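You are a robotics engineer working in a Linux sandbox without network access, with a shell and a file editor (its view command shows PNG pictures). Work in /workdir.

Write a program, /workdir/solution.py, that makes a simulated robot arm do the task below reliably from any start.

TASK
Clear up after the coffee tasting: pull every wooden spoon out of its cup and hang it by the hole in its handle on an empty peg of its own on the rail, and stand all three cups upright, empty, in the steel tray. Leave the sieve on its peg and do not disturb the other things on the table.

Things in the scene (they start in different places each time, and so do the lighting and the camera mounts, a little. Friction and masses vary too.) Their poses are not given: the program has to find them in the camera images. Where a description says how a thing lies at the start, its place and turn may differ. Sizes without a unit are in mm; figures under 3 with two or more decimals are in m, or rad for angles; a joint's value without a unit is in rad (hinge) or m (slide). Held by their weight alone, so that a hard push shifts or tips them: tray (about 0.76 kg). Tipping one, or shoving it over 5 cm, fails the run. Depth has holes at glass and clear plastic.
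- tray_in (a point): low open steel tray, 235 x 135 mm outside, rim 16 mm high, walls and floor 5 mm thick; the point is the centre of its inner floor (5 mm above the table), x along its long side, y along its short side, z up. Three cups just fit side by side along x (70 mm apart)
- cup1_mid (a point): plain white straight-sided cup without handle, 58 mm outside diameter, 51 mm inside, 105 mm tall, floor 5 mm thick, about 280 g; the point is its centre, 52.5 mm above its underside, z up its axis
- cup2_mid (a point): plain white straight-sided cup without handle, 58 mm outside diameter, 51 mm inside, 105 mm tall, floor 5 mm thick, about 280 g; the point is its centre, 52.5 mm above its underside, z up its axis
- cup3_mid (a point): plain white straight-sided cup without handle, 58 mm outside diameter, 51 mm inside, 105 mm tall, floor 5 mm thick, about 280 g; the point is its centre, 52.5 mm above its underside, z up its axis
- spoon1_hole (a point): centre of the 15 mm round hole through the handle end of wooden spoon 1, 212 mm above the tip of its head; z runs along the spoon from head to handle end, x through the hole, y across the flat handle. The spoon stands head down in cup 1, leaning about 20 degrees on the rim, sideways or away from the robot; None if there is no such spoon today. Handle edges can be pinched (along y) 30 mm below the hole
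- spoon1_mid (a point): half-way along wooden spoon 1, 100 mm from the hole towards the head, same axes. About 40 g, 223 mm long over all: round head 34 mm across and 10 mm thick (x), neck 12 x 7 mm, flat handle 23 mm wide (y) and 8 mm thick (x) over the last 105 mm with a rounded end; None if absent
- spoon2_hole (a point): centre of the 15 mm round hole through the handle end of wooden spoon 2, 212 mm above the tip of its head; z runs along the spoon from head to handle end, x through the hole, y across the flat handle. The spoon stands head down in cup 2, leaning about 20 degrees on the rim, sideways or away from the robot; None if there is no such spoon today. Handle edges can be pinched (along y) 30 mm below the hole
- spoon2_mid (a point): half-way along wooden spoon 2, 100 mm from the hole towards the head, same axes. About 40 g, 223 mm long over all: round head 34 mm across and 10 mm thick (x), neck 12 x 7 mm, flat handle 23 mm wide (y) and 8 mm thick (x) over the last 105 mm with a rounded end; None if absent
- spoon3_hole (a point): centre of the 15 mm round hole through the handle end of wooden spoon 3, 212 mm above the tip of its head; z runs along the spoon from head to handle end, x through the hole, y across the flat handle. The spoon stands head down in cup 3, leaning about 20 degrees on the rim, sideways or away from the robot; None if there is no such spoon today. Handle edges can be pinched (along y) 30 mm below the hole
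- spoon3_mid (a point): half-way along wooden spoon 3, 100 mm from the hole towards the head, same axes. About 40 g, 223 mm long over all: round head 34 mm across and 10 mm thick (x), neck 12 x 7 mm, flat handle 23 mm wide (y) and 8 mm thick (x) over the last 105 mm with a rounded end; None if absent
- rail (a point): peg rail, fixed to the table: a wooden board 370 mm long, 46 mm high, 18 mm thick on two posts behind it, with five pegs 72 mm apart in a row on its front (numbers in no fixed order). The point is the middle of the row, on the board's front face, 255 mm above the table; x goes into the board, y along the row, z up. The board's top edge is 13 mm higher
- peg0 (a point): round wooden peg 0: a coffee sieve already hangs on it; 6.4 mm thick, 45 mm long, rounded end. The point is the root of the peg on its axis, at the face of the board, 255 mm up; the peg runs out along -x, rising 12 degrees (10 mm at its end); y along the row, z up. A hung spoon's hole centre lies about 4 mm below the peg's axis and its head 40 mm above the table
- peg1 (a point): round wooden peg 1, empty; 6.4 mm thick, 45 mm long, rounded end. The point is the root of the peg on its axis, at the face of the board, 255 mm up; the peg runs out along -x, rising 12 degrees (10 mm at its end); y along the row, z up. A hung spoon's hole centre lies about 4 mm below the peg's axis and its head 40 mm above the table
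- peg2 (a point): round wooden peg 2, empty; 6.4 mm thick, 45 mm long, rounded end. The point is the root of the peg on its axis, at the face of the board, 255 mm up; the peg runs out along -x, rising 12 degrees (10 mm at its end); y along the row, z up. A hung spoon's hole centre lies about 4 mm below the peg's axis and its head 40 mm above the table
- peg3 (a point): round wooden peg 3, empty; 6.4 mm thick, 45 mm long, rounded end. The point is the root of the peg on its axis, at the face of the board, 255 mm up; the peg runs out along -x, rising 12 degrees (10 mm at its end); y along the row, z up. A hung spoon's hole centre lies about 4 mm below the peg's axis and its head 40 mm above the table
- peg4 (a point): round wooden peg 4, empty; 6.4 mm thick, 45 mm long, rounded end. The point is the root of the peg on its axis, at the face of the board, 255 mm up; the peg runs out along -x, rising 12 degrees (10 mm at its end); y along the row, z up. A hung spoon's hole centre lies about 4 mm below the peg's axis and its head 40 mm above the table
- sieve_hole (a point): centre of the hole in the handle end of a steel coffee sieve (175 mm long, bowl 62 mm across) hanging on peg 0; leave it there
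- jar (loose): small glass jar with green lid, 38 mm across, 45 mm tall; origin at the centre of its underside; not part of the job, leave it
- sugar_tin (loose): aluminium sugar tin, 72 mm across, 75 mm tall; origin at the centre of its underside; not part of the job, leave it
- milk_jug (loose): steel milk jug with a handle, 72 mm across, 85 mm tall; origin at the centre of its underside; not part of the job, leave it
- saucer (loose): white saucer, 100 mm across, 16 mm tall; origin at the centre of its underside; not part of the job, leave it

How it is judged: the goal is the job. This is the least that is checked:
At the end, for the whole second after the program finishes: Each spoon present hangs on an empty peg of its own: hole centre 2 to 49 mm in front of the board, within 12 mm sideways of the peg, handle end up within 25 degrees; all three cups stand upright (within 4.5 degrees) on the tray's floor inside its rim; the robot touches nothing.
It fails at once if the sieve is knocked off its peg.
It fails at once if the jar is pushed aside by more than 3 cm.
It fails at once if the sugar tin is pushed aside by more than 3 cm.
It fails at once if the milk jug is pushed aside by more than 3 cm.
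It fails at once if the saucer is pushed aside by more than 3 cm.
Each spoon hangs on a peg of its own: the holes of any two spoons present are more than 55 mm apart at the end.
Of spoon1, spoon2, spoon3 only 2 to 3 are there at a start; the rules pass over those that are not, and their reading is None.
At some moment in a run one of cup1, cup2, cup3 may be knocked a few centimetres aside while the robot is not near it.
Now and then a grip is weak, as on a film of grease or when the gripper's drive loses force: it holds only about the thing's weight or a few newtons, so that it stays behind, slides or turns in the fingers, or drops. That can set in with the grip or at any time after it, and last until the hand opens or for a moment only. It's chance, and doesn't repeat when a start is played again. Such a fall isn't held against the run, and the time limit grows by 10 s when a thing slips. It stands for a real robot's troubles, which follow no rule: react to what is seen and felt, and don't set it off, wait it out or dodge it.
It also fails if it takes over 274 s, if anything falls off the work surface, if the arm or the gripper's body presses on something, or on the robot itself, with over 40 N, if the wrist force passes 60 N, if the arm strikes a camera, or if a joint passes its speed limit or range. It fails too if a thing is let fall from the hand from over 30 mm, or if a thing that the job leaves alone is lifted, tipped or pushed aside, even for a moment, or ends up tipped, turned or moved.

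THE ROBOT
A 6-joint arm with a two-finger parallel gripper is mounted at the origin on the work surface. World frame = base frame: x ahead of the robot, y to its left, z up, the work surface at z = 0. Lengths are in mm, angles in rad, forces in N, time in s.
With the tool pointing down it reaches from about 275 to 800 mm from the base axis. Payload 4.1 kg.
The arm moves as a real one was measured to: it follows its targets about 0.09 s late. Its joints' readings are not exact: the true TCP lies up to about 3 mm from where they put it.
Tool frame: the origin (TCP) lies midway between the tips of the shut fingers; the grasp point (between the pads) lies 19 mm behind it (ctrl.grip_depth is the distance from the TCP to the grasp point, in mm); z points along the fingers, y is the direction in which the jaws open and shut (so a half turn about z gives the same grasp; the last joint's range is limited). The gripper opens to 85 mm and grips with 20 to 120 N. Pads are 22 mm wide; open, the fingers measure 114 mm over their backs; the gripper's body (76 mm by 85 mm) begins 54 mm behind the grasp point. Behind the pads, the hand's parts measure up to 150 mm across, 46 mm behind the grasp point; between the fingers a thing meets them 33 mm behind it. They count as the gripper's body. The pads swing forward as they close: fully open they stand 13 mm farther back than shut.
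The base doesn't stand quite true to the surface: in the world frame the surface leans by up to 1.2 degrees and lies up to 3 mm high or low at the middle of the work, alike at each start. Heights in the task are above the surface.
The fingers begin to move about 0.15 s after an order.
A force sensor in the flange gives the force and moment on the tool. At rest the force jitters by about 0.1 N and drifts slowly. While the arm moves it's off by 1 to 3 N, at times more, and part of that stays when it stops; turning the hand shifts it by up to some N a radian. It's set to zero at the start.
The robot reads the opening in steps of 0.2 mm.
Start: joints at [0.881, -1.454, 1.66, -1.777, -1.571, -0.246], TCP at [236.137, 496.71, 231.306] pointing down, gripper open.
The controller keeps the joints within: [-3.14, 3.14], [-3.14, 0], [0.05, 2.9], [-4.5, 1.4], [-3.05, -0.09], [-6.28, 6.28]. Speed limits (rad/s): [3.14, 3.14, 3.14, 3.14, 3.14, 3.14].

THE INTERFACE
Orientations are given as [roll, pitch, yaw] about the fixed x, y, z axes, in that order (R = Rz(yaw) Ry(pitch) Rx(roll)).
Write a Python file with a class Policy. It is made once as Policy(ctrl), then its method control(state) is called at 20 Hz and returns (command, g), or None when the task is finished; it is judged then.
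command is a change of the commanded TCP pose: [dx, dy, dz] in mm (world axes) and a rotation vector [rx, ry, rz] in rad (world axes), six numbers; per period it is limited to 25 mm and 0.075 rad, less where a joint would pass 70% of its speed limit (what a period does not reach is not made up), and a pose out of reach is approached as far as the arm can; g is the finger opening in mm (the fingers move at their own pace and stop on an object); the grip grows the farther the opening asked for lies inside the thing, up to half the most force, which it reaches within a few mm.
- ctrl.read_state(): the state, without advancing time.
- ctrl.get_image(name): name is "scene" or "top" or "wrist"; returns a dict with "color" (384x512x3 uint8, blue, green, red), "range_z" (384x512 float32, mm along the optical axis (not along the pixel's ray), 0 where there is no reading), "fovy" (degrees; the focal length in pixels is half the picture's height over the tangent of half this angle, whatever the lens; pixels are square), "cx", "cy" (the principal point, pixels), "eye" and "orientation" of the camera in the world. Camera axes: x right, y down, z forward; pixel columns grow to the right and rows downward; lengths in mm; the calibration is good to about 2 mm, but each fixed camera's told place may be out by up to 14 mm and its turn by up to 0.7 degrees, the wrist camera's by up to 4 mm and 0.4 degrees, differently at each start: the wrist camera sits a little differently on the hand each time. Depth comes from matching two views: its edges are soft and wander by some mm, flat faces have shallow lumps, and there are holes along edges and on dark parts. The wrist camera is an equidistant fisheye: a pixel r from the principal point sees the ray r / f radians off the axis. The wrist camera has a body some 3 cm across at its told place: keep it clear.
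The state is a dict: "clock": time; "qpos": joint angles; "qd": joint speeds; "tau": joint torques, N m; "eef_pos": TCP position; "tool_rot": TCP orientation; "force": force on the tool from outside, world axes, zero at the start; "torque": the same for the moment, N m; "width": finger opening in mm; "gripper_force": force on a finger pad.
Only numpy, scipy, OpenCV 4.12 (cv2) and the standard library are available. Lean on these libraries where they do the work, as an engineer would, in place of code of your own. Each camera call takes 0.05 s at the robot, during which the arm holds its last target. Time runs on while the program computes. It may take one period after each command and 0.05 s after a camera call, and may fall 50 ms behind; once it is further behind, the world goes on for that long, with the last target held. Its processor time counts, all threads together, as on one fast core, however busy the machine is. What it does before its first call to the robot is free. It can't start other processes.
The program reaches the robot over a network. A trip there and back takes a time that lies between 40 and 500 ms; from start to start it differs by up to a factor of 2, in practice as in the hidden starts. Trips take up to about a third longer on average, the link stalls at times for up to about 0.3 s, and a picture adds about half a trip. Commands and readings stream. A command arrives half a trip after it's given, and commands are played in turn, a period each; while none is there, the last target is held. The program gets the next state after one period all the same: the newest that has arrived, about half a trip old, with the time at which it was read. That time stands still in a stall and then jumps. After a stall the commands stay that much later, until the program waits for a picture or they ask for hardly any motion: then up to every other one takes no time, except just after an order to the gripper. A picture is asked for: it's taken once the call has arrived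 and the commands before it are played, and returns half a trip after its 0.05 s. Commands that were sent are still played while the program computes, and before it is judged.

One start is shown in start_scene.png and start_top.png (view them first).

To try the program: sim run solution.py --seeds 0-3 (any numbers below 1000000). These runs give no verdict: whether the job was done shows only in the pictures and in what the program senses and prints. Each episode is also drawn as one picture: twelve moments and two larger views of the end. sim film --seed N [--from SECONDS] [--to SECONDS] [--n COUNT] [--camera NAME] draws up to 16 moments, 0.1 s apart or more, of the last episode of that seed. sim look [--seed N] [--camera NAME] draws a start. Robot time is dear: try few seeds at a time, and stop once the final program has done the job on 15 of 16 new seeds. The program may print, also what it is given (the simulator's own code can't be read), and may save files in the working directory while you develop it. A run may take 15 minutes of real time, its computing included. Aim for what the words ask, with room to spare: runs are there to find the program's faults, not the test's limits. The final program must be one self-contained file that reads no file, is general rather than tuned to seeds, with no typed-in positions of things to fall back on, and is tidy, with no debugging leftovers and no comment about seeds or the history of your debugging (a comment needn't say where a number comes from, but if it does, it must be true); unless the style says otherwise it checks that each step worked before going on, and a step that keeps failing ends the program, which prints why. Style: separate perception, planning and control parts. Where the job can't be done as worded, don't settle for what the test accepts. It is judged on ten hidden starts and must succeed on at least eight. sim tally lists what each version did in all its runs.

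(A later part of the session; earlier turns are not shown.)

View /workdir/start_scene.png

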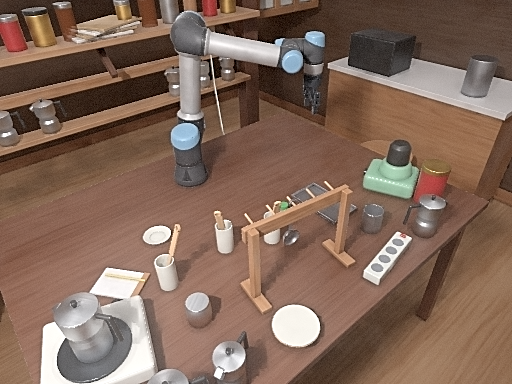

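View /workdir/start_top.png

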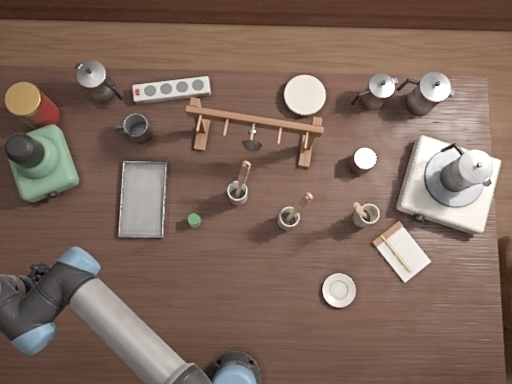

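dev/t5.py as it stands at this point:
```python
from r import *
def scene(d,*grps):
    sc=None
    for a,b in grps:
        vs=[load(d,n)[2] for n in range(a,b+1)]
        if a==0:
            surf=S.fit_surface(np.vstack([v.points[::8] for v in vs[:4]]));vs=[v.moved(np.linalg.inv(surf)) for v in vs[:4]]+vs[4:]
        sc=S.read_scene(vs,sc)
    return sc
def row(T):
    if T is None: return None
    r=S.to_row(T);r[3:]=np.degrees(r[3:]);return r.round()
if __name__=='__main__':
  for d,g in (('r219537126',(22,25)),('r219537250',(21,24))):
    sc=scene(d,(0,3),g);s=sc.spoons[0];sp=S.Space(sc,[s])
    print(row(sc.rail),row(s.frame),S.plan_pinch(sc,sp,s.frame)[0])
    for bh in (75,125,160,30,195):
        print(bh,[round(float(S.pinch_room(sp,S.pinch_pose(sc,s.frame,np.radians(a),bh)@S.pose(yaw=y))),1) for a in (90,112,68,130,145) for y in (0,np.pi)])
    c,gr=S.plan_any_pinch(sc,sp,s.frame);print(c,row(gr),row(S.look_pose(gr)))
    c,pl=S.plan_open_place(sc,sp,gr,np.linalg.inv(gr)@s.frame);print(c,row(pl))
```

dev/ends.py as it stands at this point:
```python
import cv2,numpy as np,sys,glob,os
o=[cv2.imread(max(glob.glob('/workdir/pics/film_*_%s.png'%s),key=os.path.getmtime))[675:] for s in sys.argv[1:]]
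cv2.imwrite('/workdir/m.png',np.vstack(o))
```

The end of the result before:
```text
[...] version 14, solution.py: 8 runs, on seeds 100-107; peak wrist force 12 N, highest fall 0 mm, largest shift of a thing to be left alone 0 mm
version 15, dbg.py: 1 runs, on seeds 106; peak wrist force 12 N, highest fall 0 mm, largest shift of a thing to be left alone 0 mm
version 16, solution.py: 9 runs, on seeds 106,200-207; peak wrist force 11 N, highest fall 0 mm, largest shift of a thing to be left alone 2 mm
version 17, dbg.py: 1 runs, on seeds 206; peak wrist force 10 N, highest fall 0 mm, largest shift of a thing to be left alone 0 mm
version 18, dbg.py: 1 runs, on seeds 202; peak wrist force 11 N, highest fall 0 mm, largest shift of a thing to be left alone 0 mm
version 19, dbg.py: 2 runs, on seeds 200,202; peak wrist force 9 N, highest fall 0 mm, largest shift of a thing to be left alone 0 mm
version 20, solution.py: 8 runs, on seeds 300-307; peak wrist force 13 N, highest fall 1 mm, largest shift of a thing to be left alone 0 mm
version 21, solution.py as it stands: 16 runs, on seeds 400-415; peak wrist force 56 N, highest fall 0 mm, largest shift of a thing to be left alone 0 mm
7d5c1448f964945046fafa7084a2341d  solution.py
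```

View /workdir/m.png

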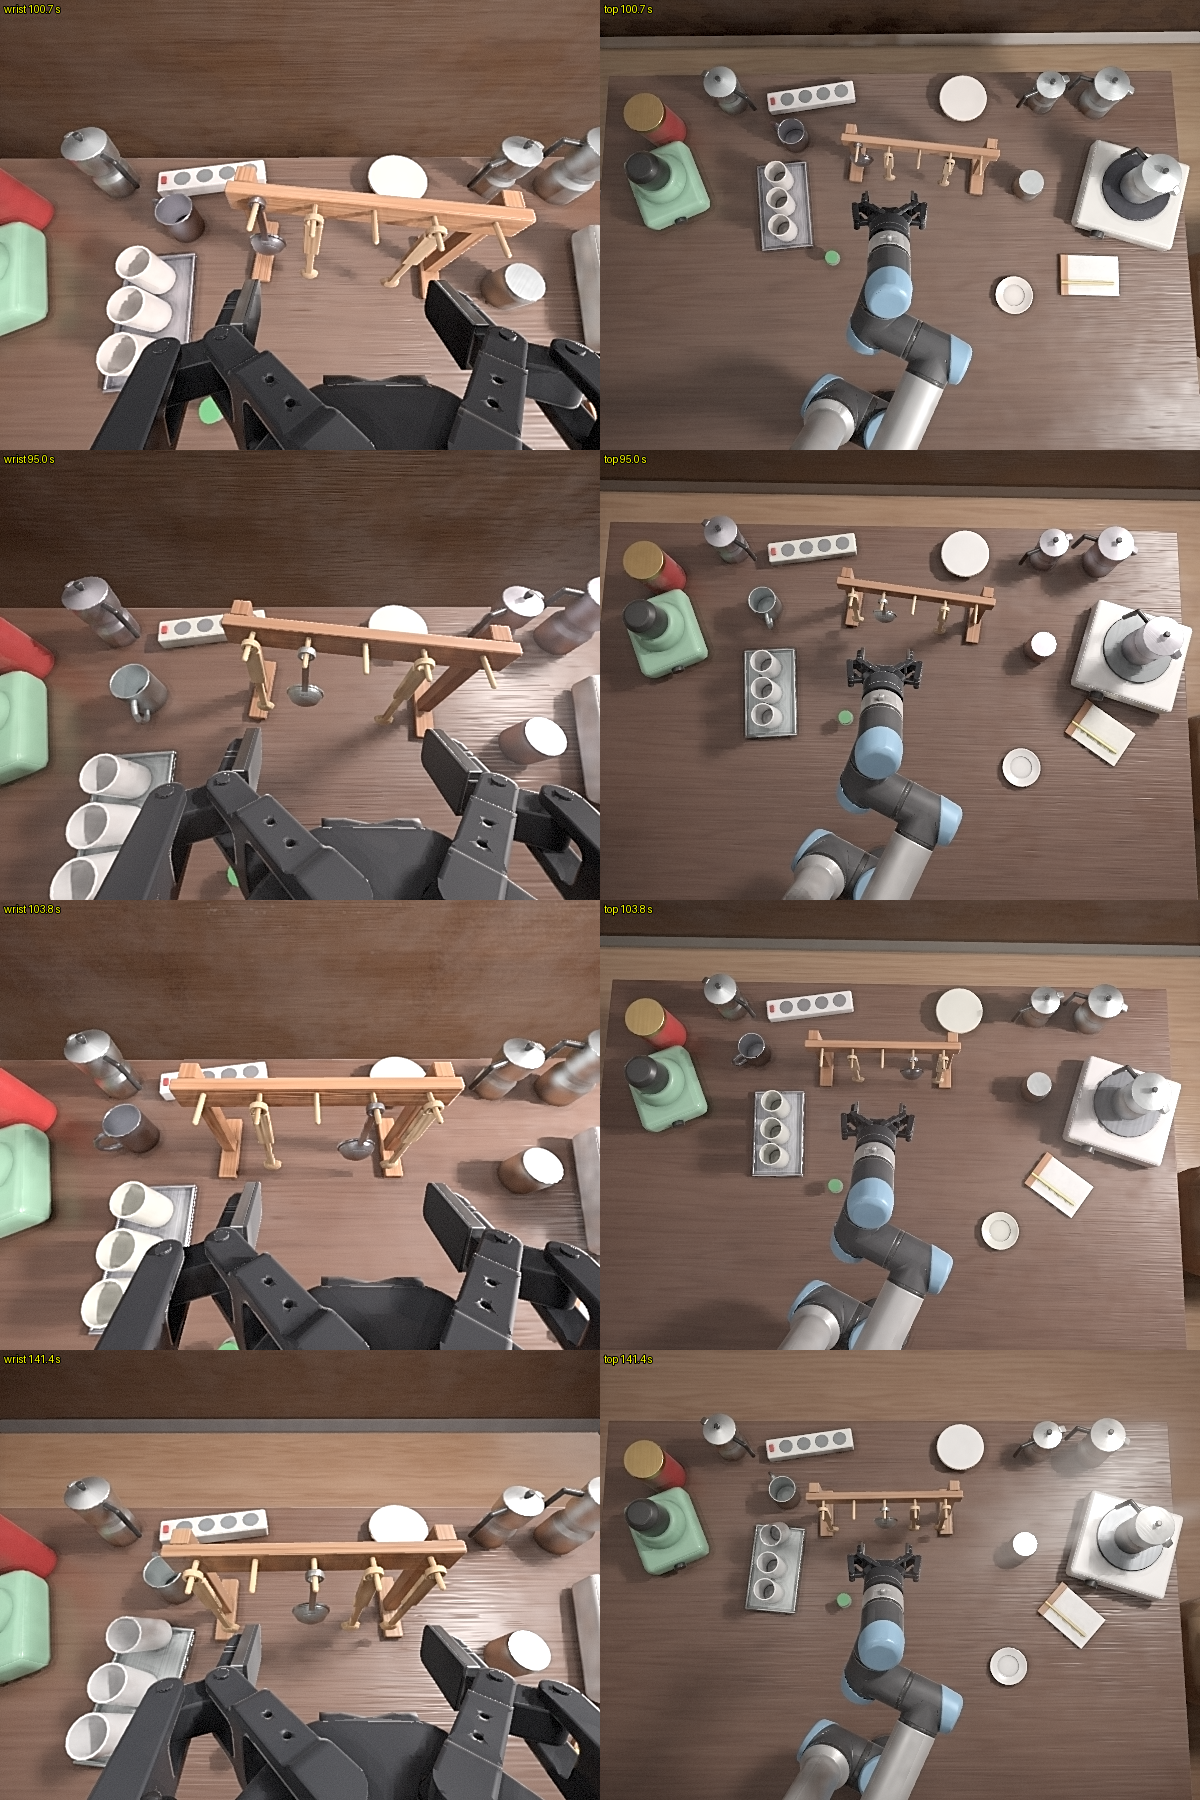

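```bash
cd /workdir && sim film --seed 415 --from 46 --to 54 --n 16 --camera wrist; sim film --seed 415 --from 64 --to 84 --n 16 --camera wrist; python3 - <<'EOF'
import cv2,numpy as np,glob,os
f=sorted(glob.glob('/workdir/pics/part_*'),key=os.path.getmtime)[-2:]
cv2.imwrite('/workdir/m.png',np.vstack([cv2.imread(x) for x in f]))
EOF
```

View /workdir/m.png

```text
picture: /workdir/pics/part_11_415.png
picture: /workdir/pics/part_12_415.png
```

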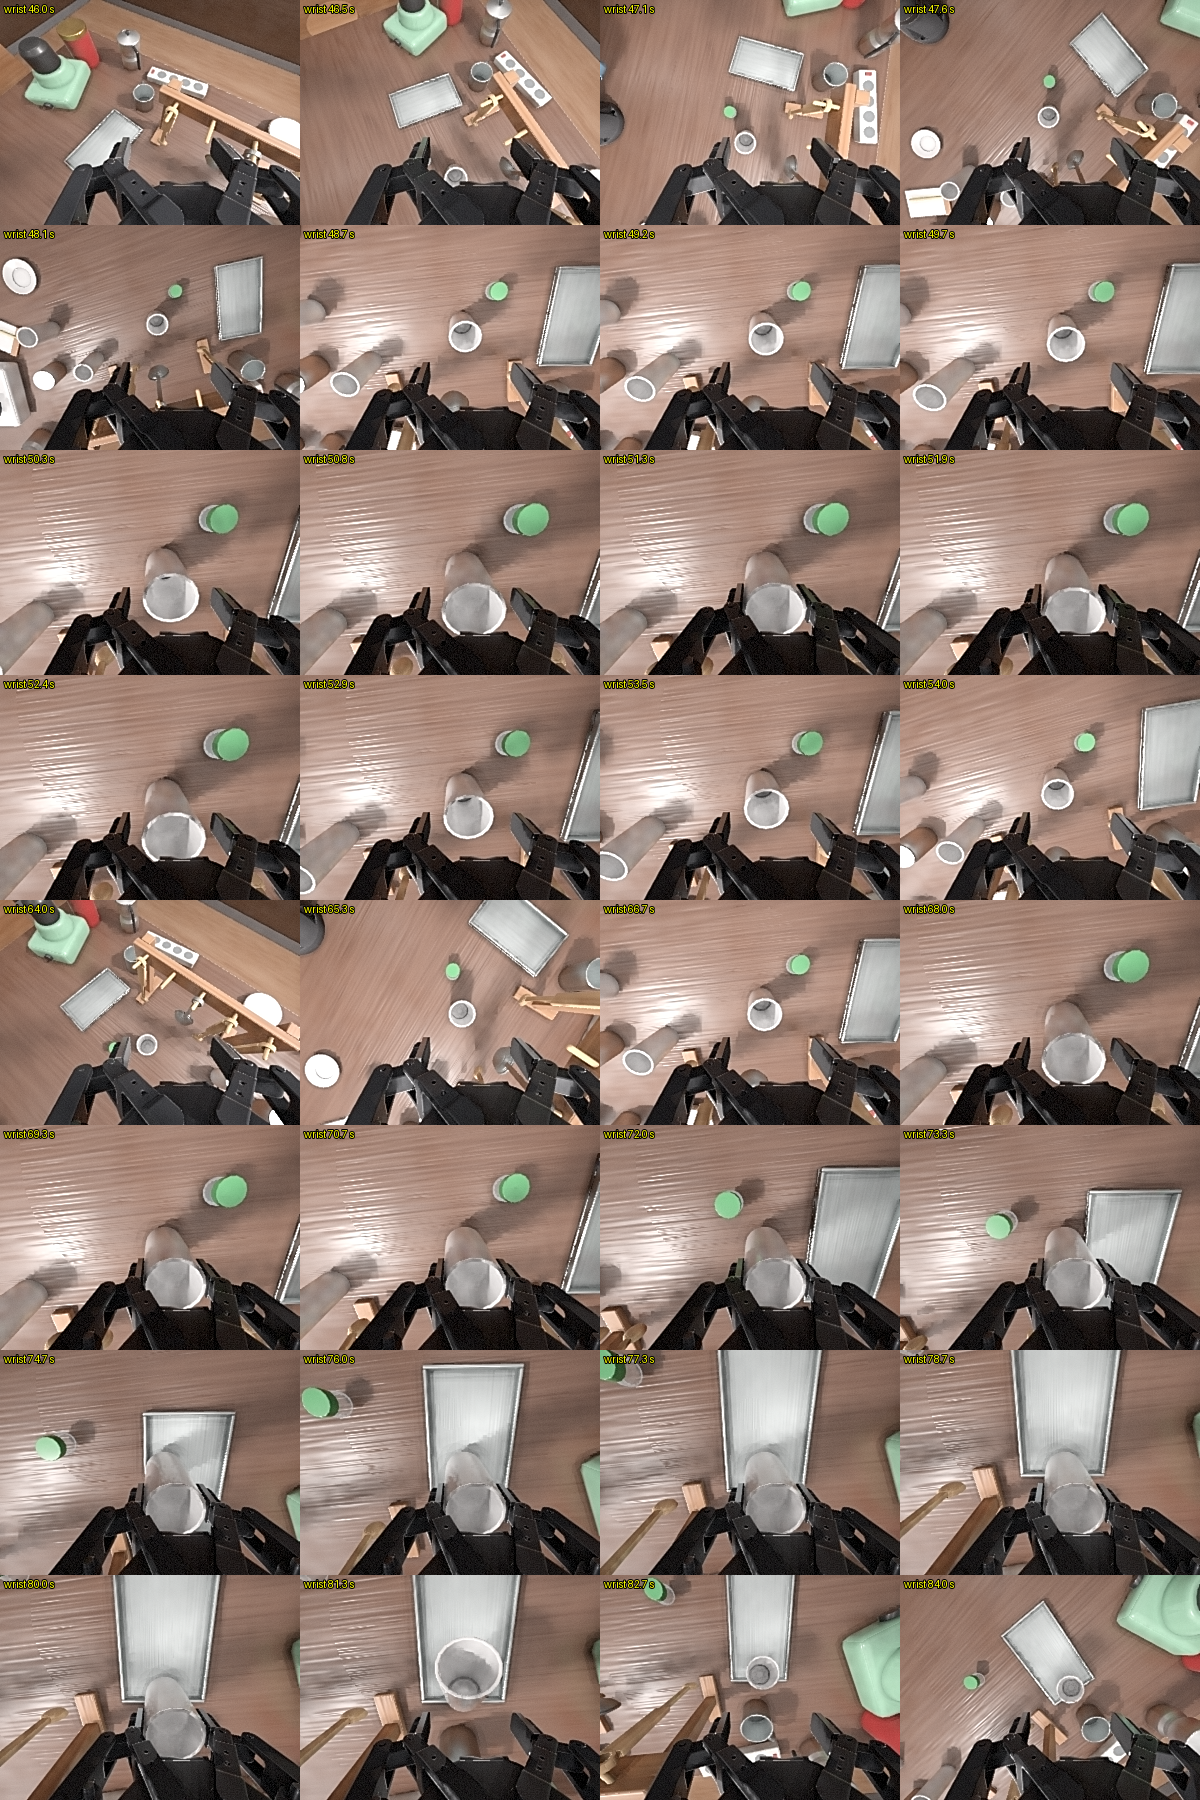

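```bash
cd /workdir && sim film --seed 415 --from 76.5 --to 82.5 --n 16 --camera wrist; python3 - <<'EOF'
import cv2,numpy as np,glob,os
f=sorted(glob.glob('/workdir/pics/part_*'),key=os.path.getmtime)[-1]
e=cv2.imread('/workdir/pics/film_78_415.png')[675:]
z=np.hstack([cv2.resize(e[230:430,40:240],(600,600),interpolation=cv2.INTER_CUBIC),cv2.resize(e[155:275,715:835],(600,600),interpolation=cv2.INTER_CUBIC)])
cv2.imwrite('/workdir/m.png',np.vstack([cv2.imread(f),z]))
EOF
```

View /workdir/m.png

```text
picture: /workdir/pics/part_13_415.png
```

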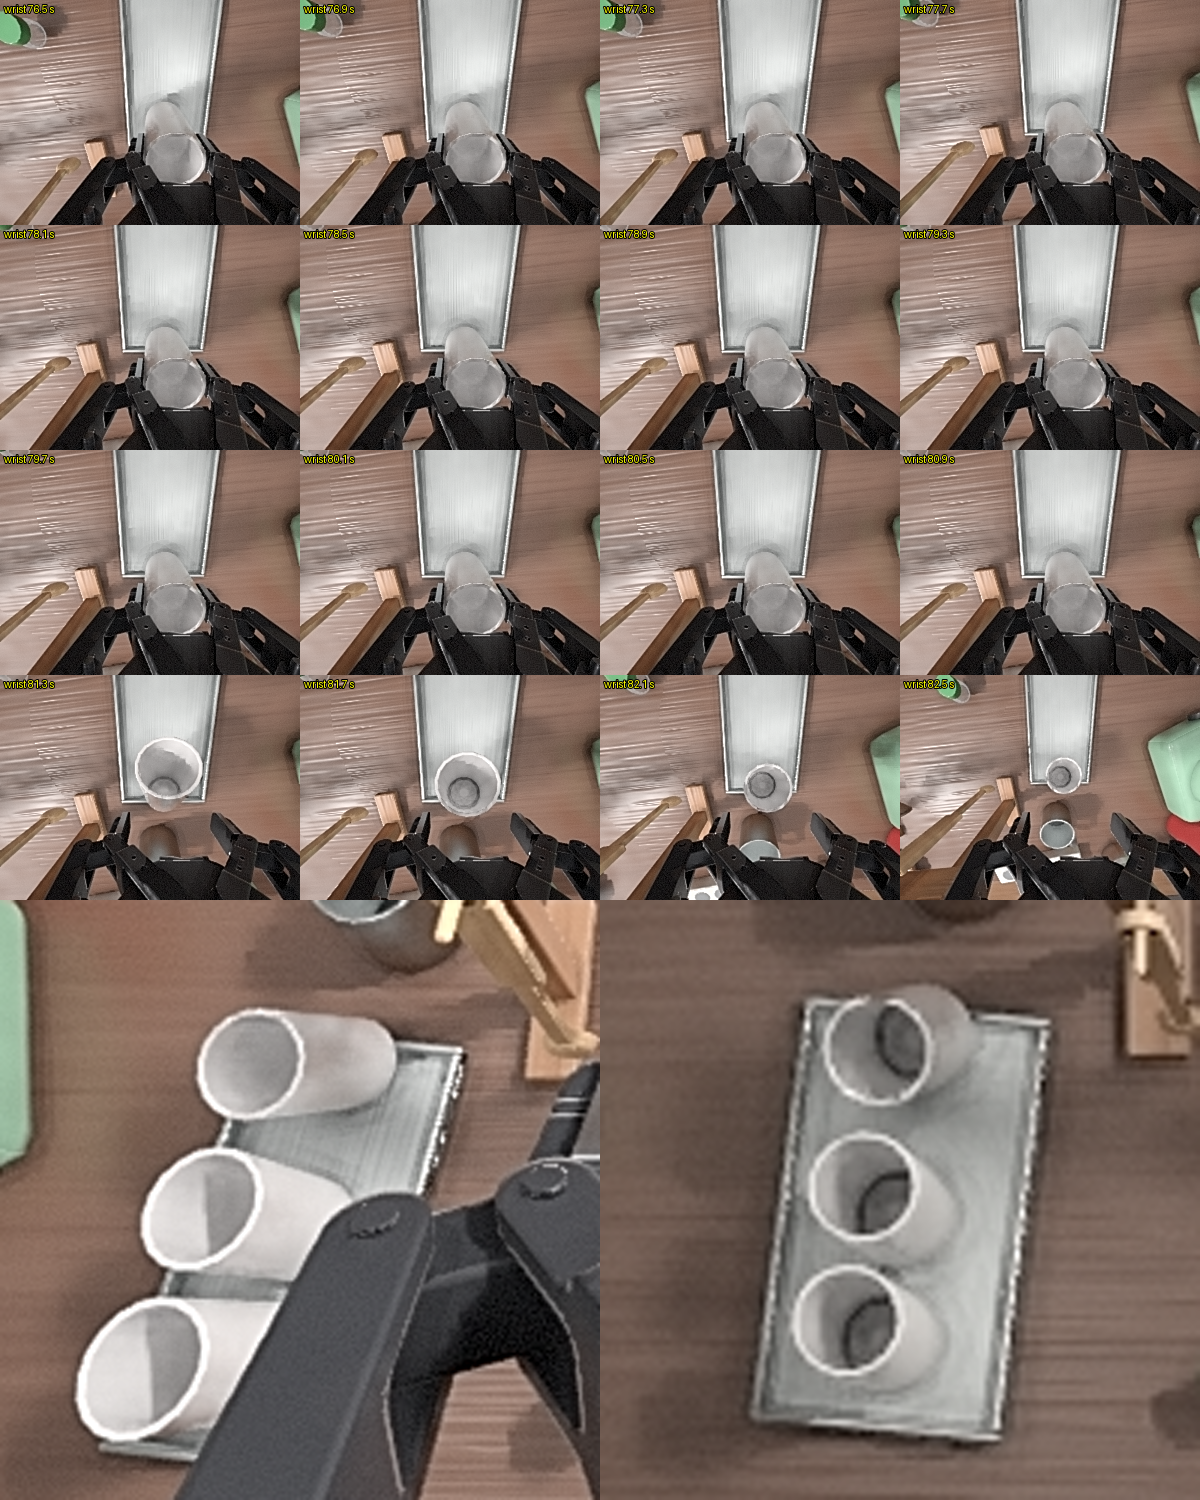

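```bash
cd /workdir && cat > dev/zoom.py <<'EOF'
import cv2,numpy as np,sys,glob,os
o=[]
for s in sys.argv[1:]:
    e=cv2.imread(max(glob.glob('/workdir/pics/film_*_%s.png'%s),key=os.path.getmtime))[675:]
    z=cv2.resize(e[145:305,705:845],None,fx=2.6,fy=2.6,interpolation=cv2.INTER_CUBIC);cv2.putText(z,s,(5,25),0,.8,(0,255,255),2);o.append(z)
while len(o)%4:o.append(o[0]*0)
cv2.imwrite('/workdir/m.png',np.vstack([np.hstack(o[i:i+4]) for i in range(0,len(o),4)]))
EOF
python3 dev/zoom.py $(seq 400 415); cp m.png m1.png; python3 dev/zoom.py 100 101 102 103 104 105 106 107 200 201 202 203 204 205 206 207 300 301 302 303 304 305 306 307
```

View /workdir/m1.png

View /workdir/m.png

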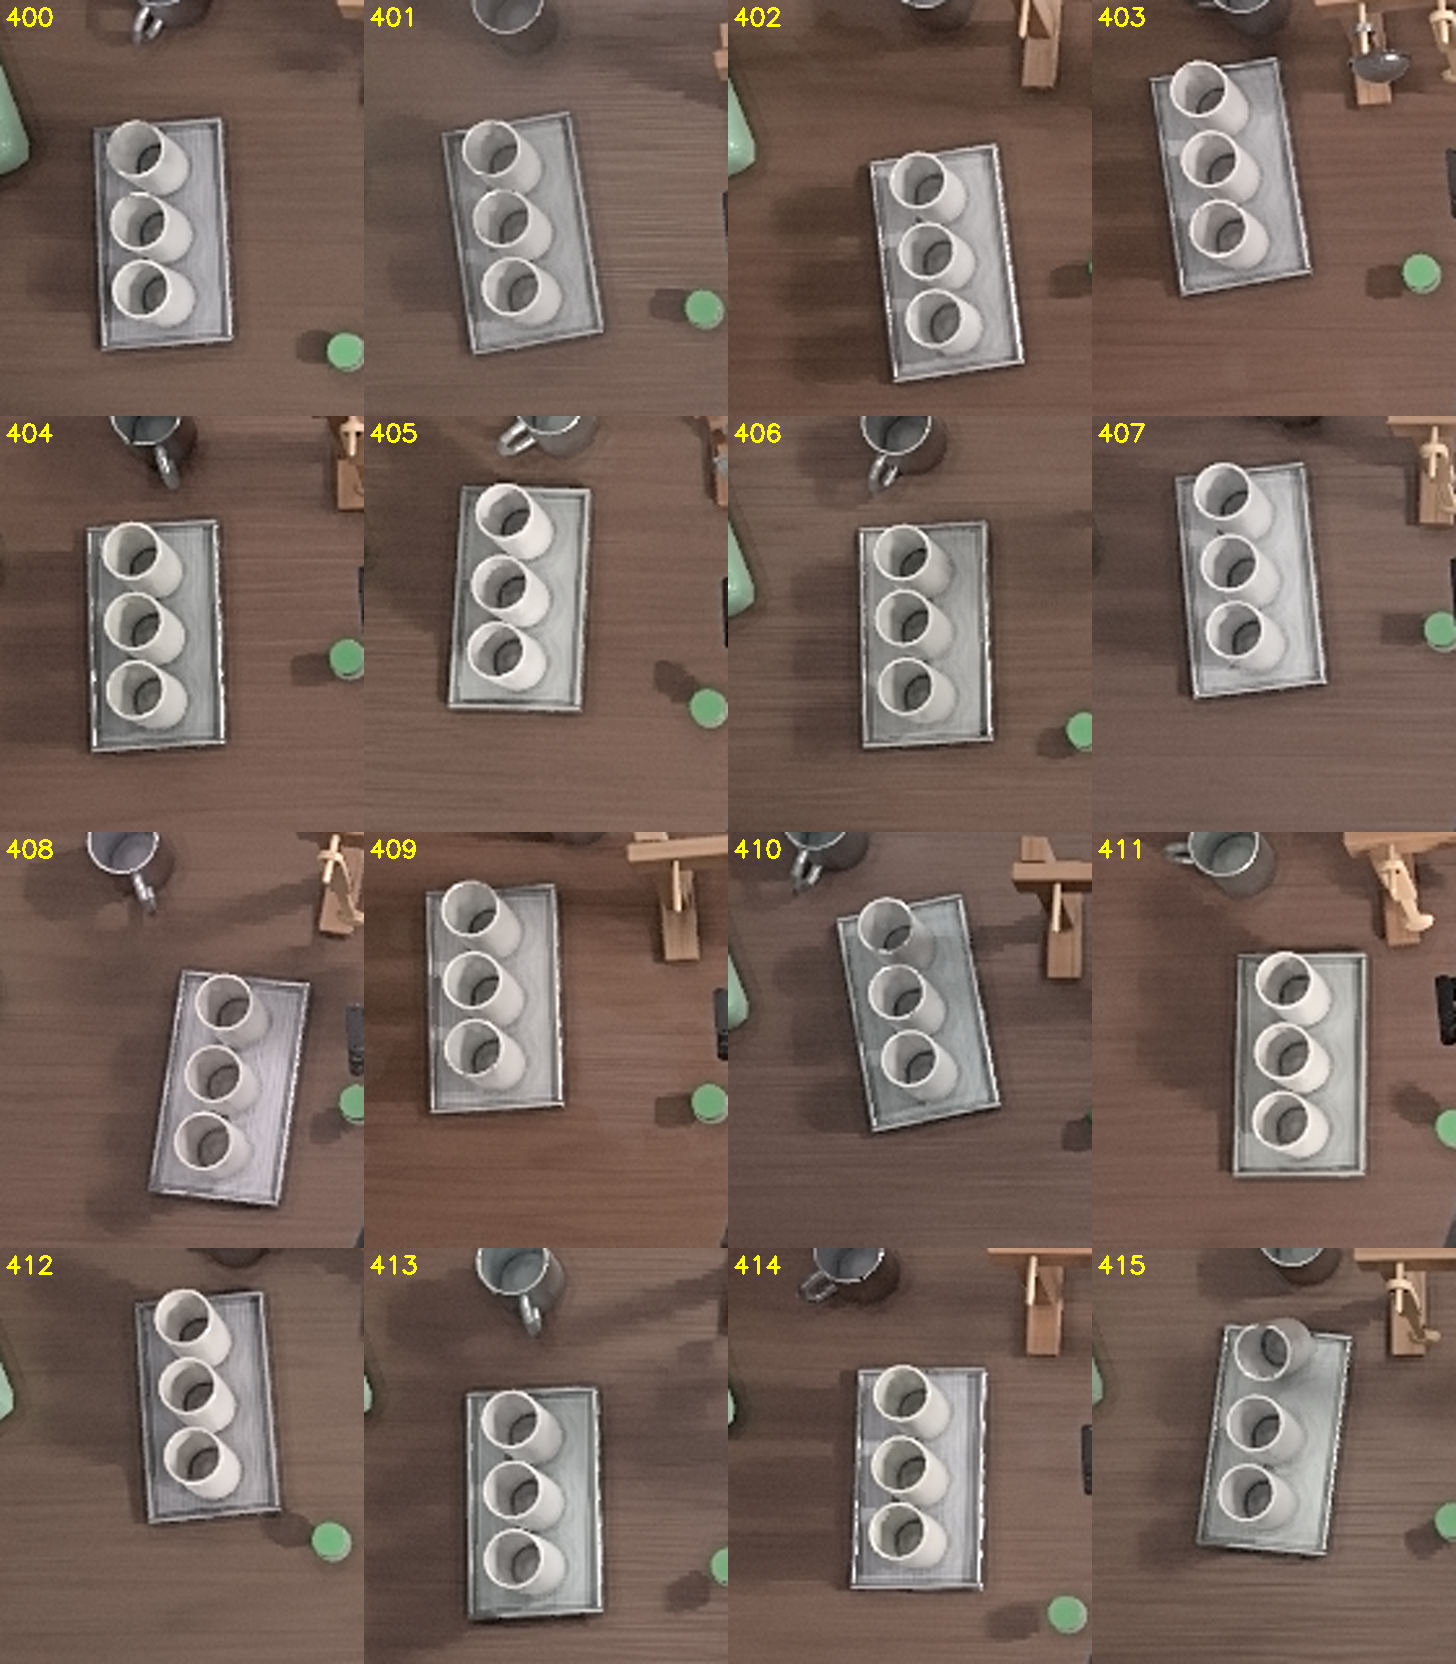

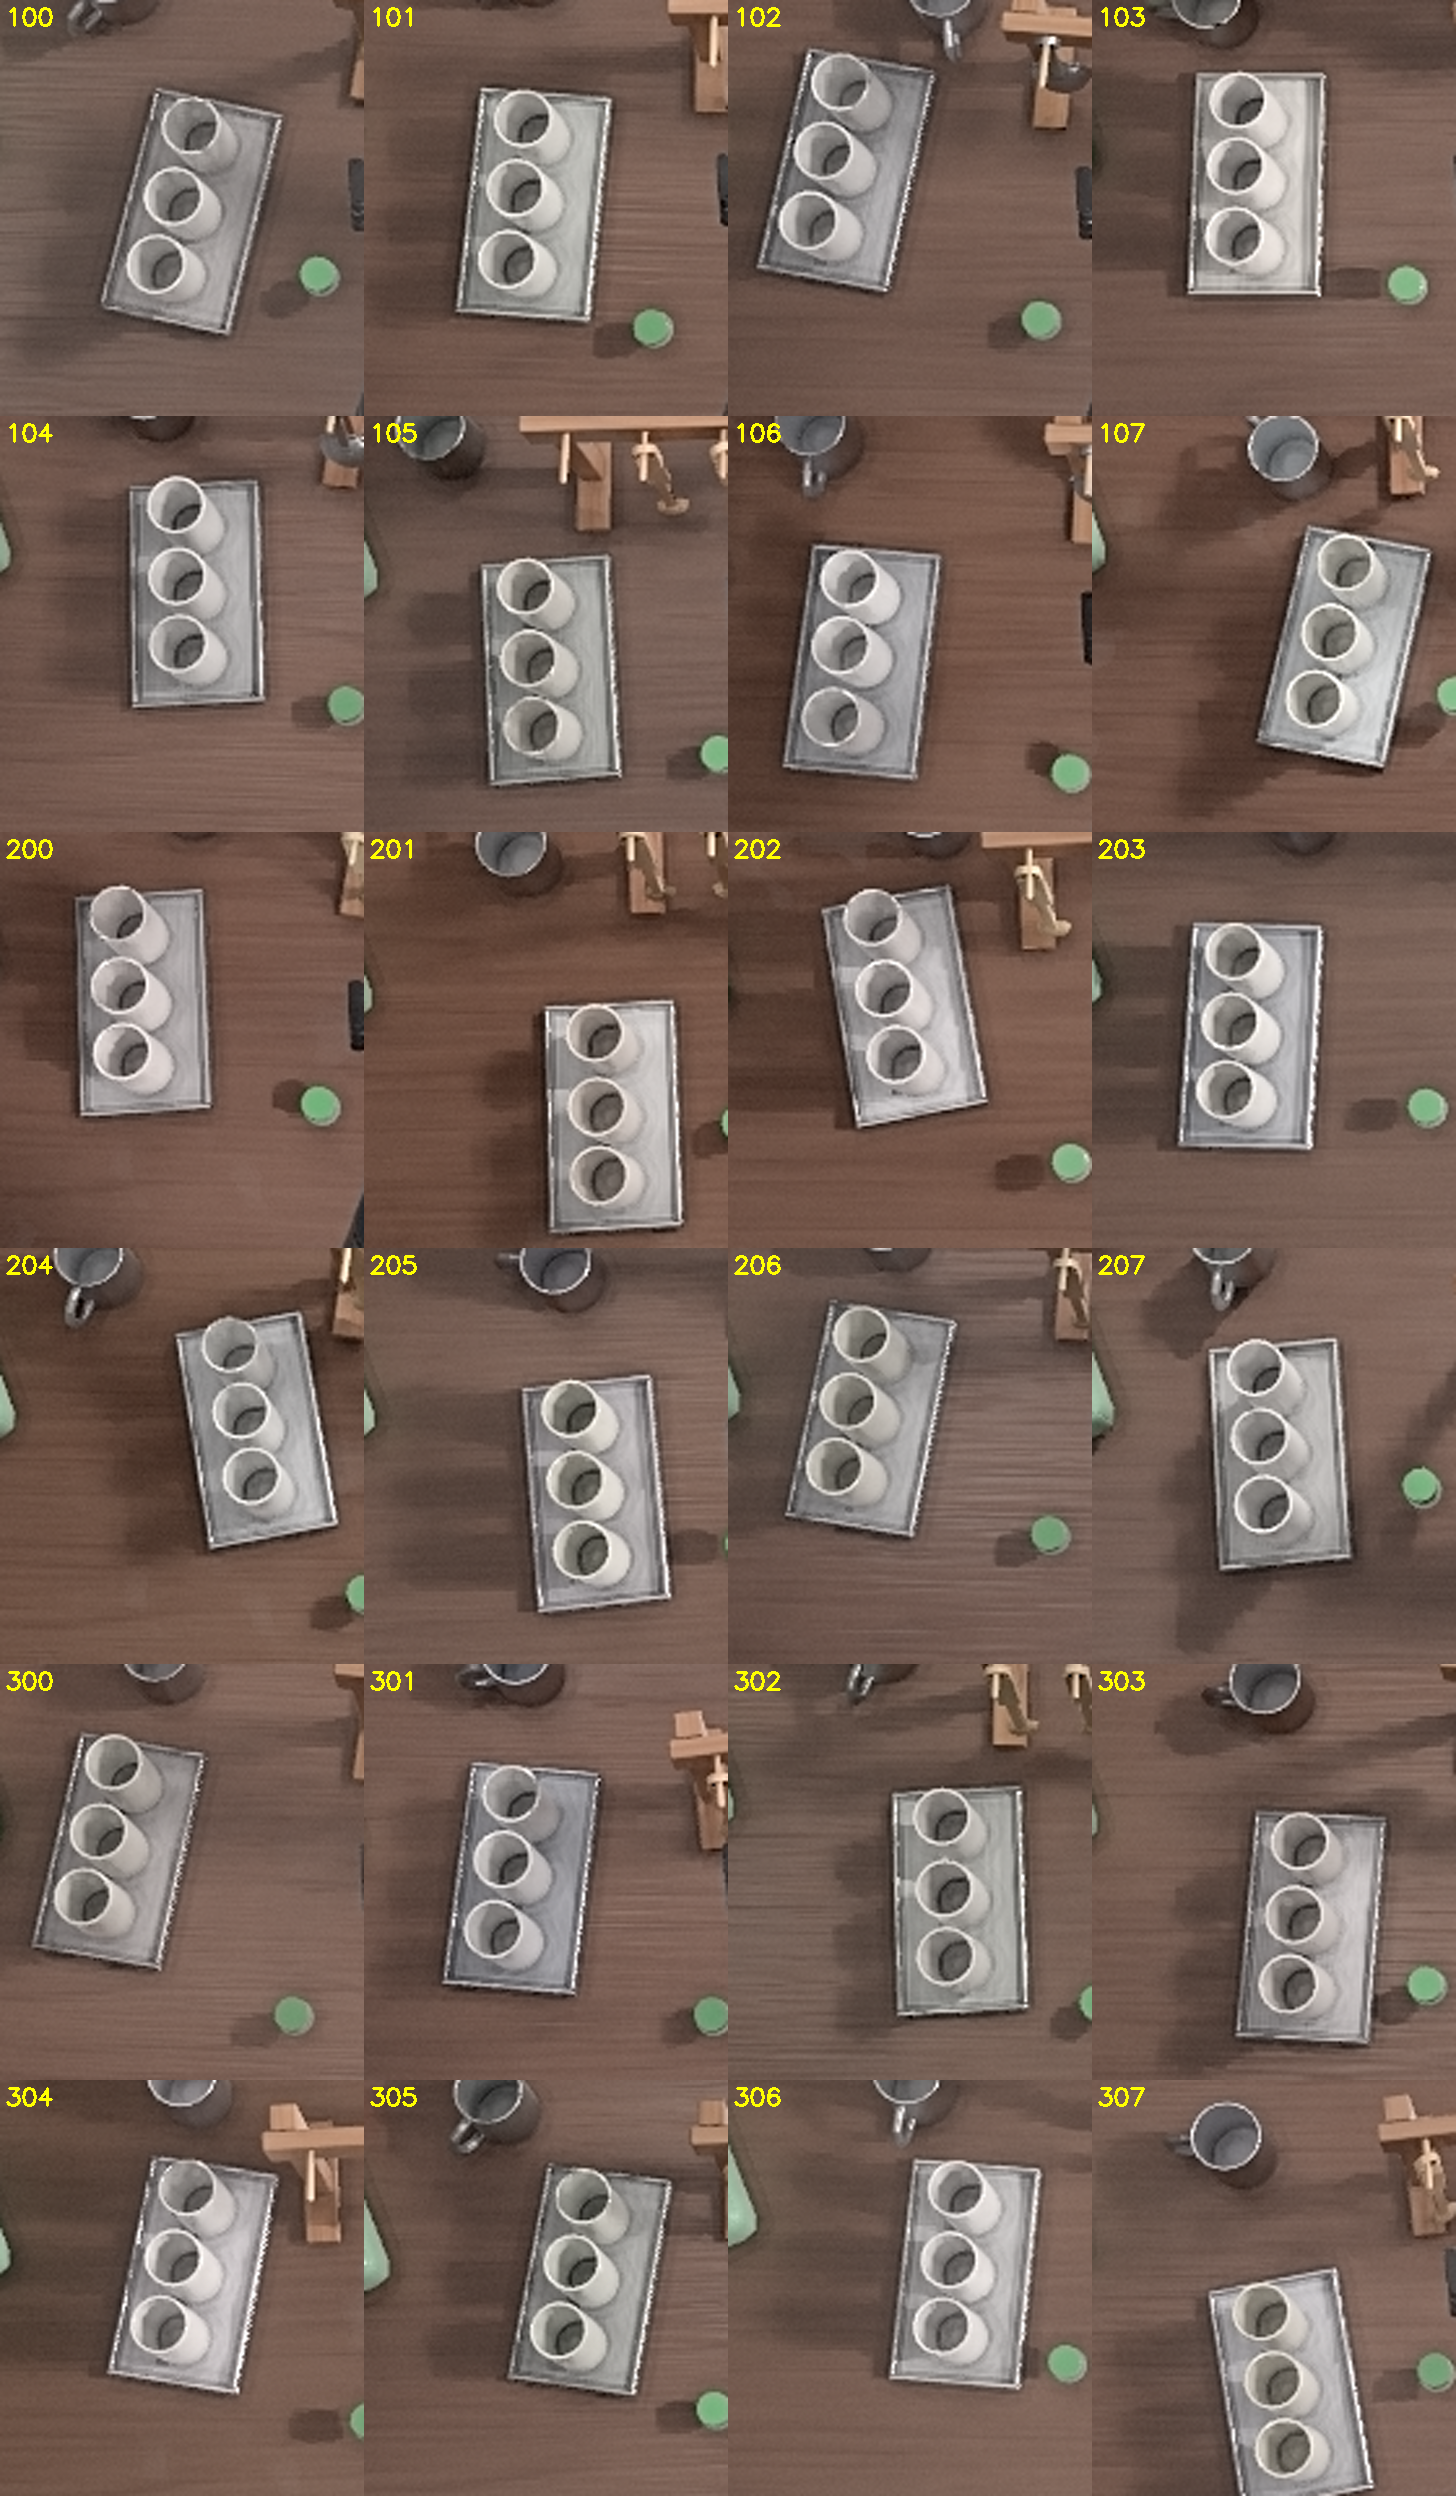

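```bash
cd /workdir/dev && cat > t18.py <<'EOF'
from t5 import *
import glob,os
from multiprocessing import Pool
def one(d):
    out=[]
    try: sc=scene(d,(0,3))
    except Exception: return out
    for f in sorted(glob.glob('../data/%s/*.pkl'%d))[10:]:
        im,tt,T,w,t=pickle.load(open(f,'rb'))
        p=S.local(sc.tray,T[:3,3])
        if not(55<w<61 and abs(T[2,3]-91)<2 and abs(p[1])<6 and min(abs(p[0]-S.SLOT_OFFSETS))<8): continue
        P=S.make_view(im,tt,T,w).points;L=S.local(sc.tray,P)
        try:
            a=S.local(sc.tray,S.refine_tray(P,sc.tray)[:3,3])[0]
            b=S.local(sc.tray,S.refine_tray(P[np.abs(L[:,0])<100],sc.tray)[:3,3])[0]
        except S.StepFailed: continue
        out.append((a,b))
    return out
with Pool(4) as p: R=np.array(sum(p.map(one,[d for d in os.listdir('../data') if d[0]=='r']),[]))
print(len(R),'lengthwise shift, as recorded',np.percentile(abs(R[:,0]),[50,90,100]),' ends hidden',np.percentile(abs(R[:,1]),[50,90,100]),(abs(R[:,1])>13.5).sum())
EOF
python3 t18.py; cd .. ; sim film --seed 410 --from 48.5 --to 51 --n 8 --camera wrist; cp $(ls -t pics/part_*_410.png | head -1) m.png; md5sum solution.py; sim tally | tail -1; grep -n -i "seed\|debug\|open(" solution.py
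```

View /workdir/m.png

```text
70 lengthwise shift, as recorded [2.8  5.16 7.34]  ends hidden [16.75 43.44 49.41] 64
picture: /workdir/pics/part_14_410.png
7d5c1448f964945046fafa7084a2341d  solution.py
version 21, solution.py as it stands: 16 runs, on seeds 400-415; peak wrist force 56 N, highest fall 0 mm, largest shift of a thing to be left alone 0 mm
```

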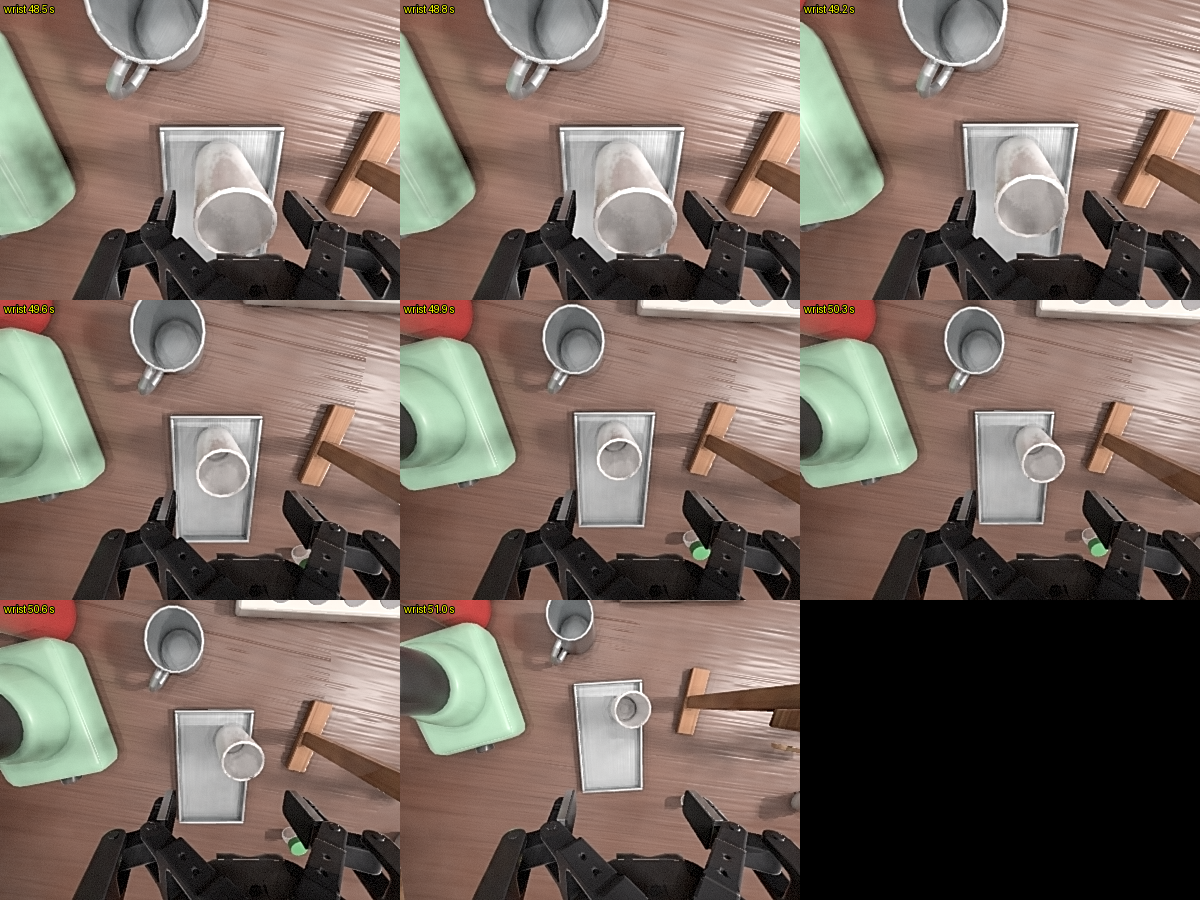

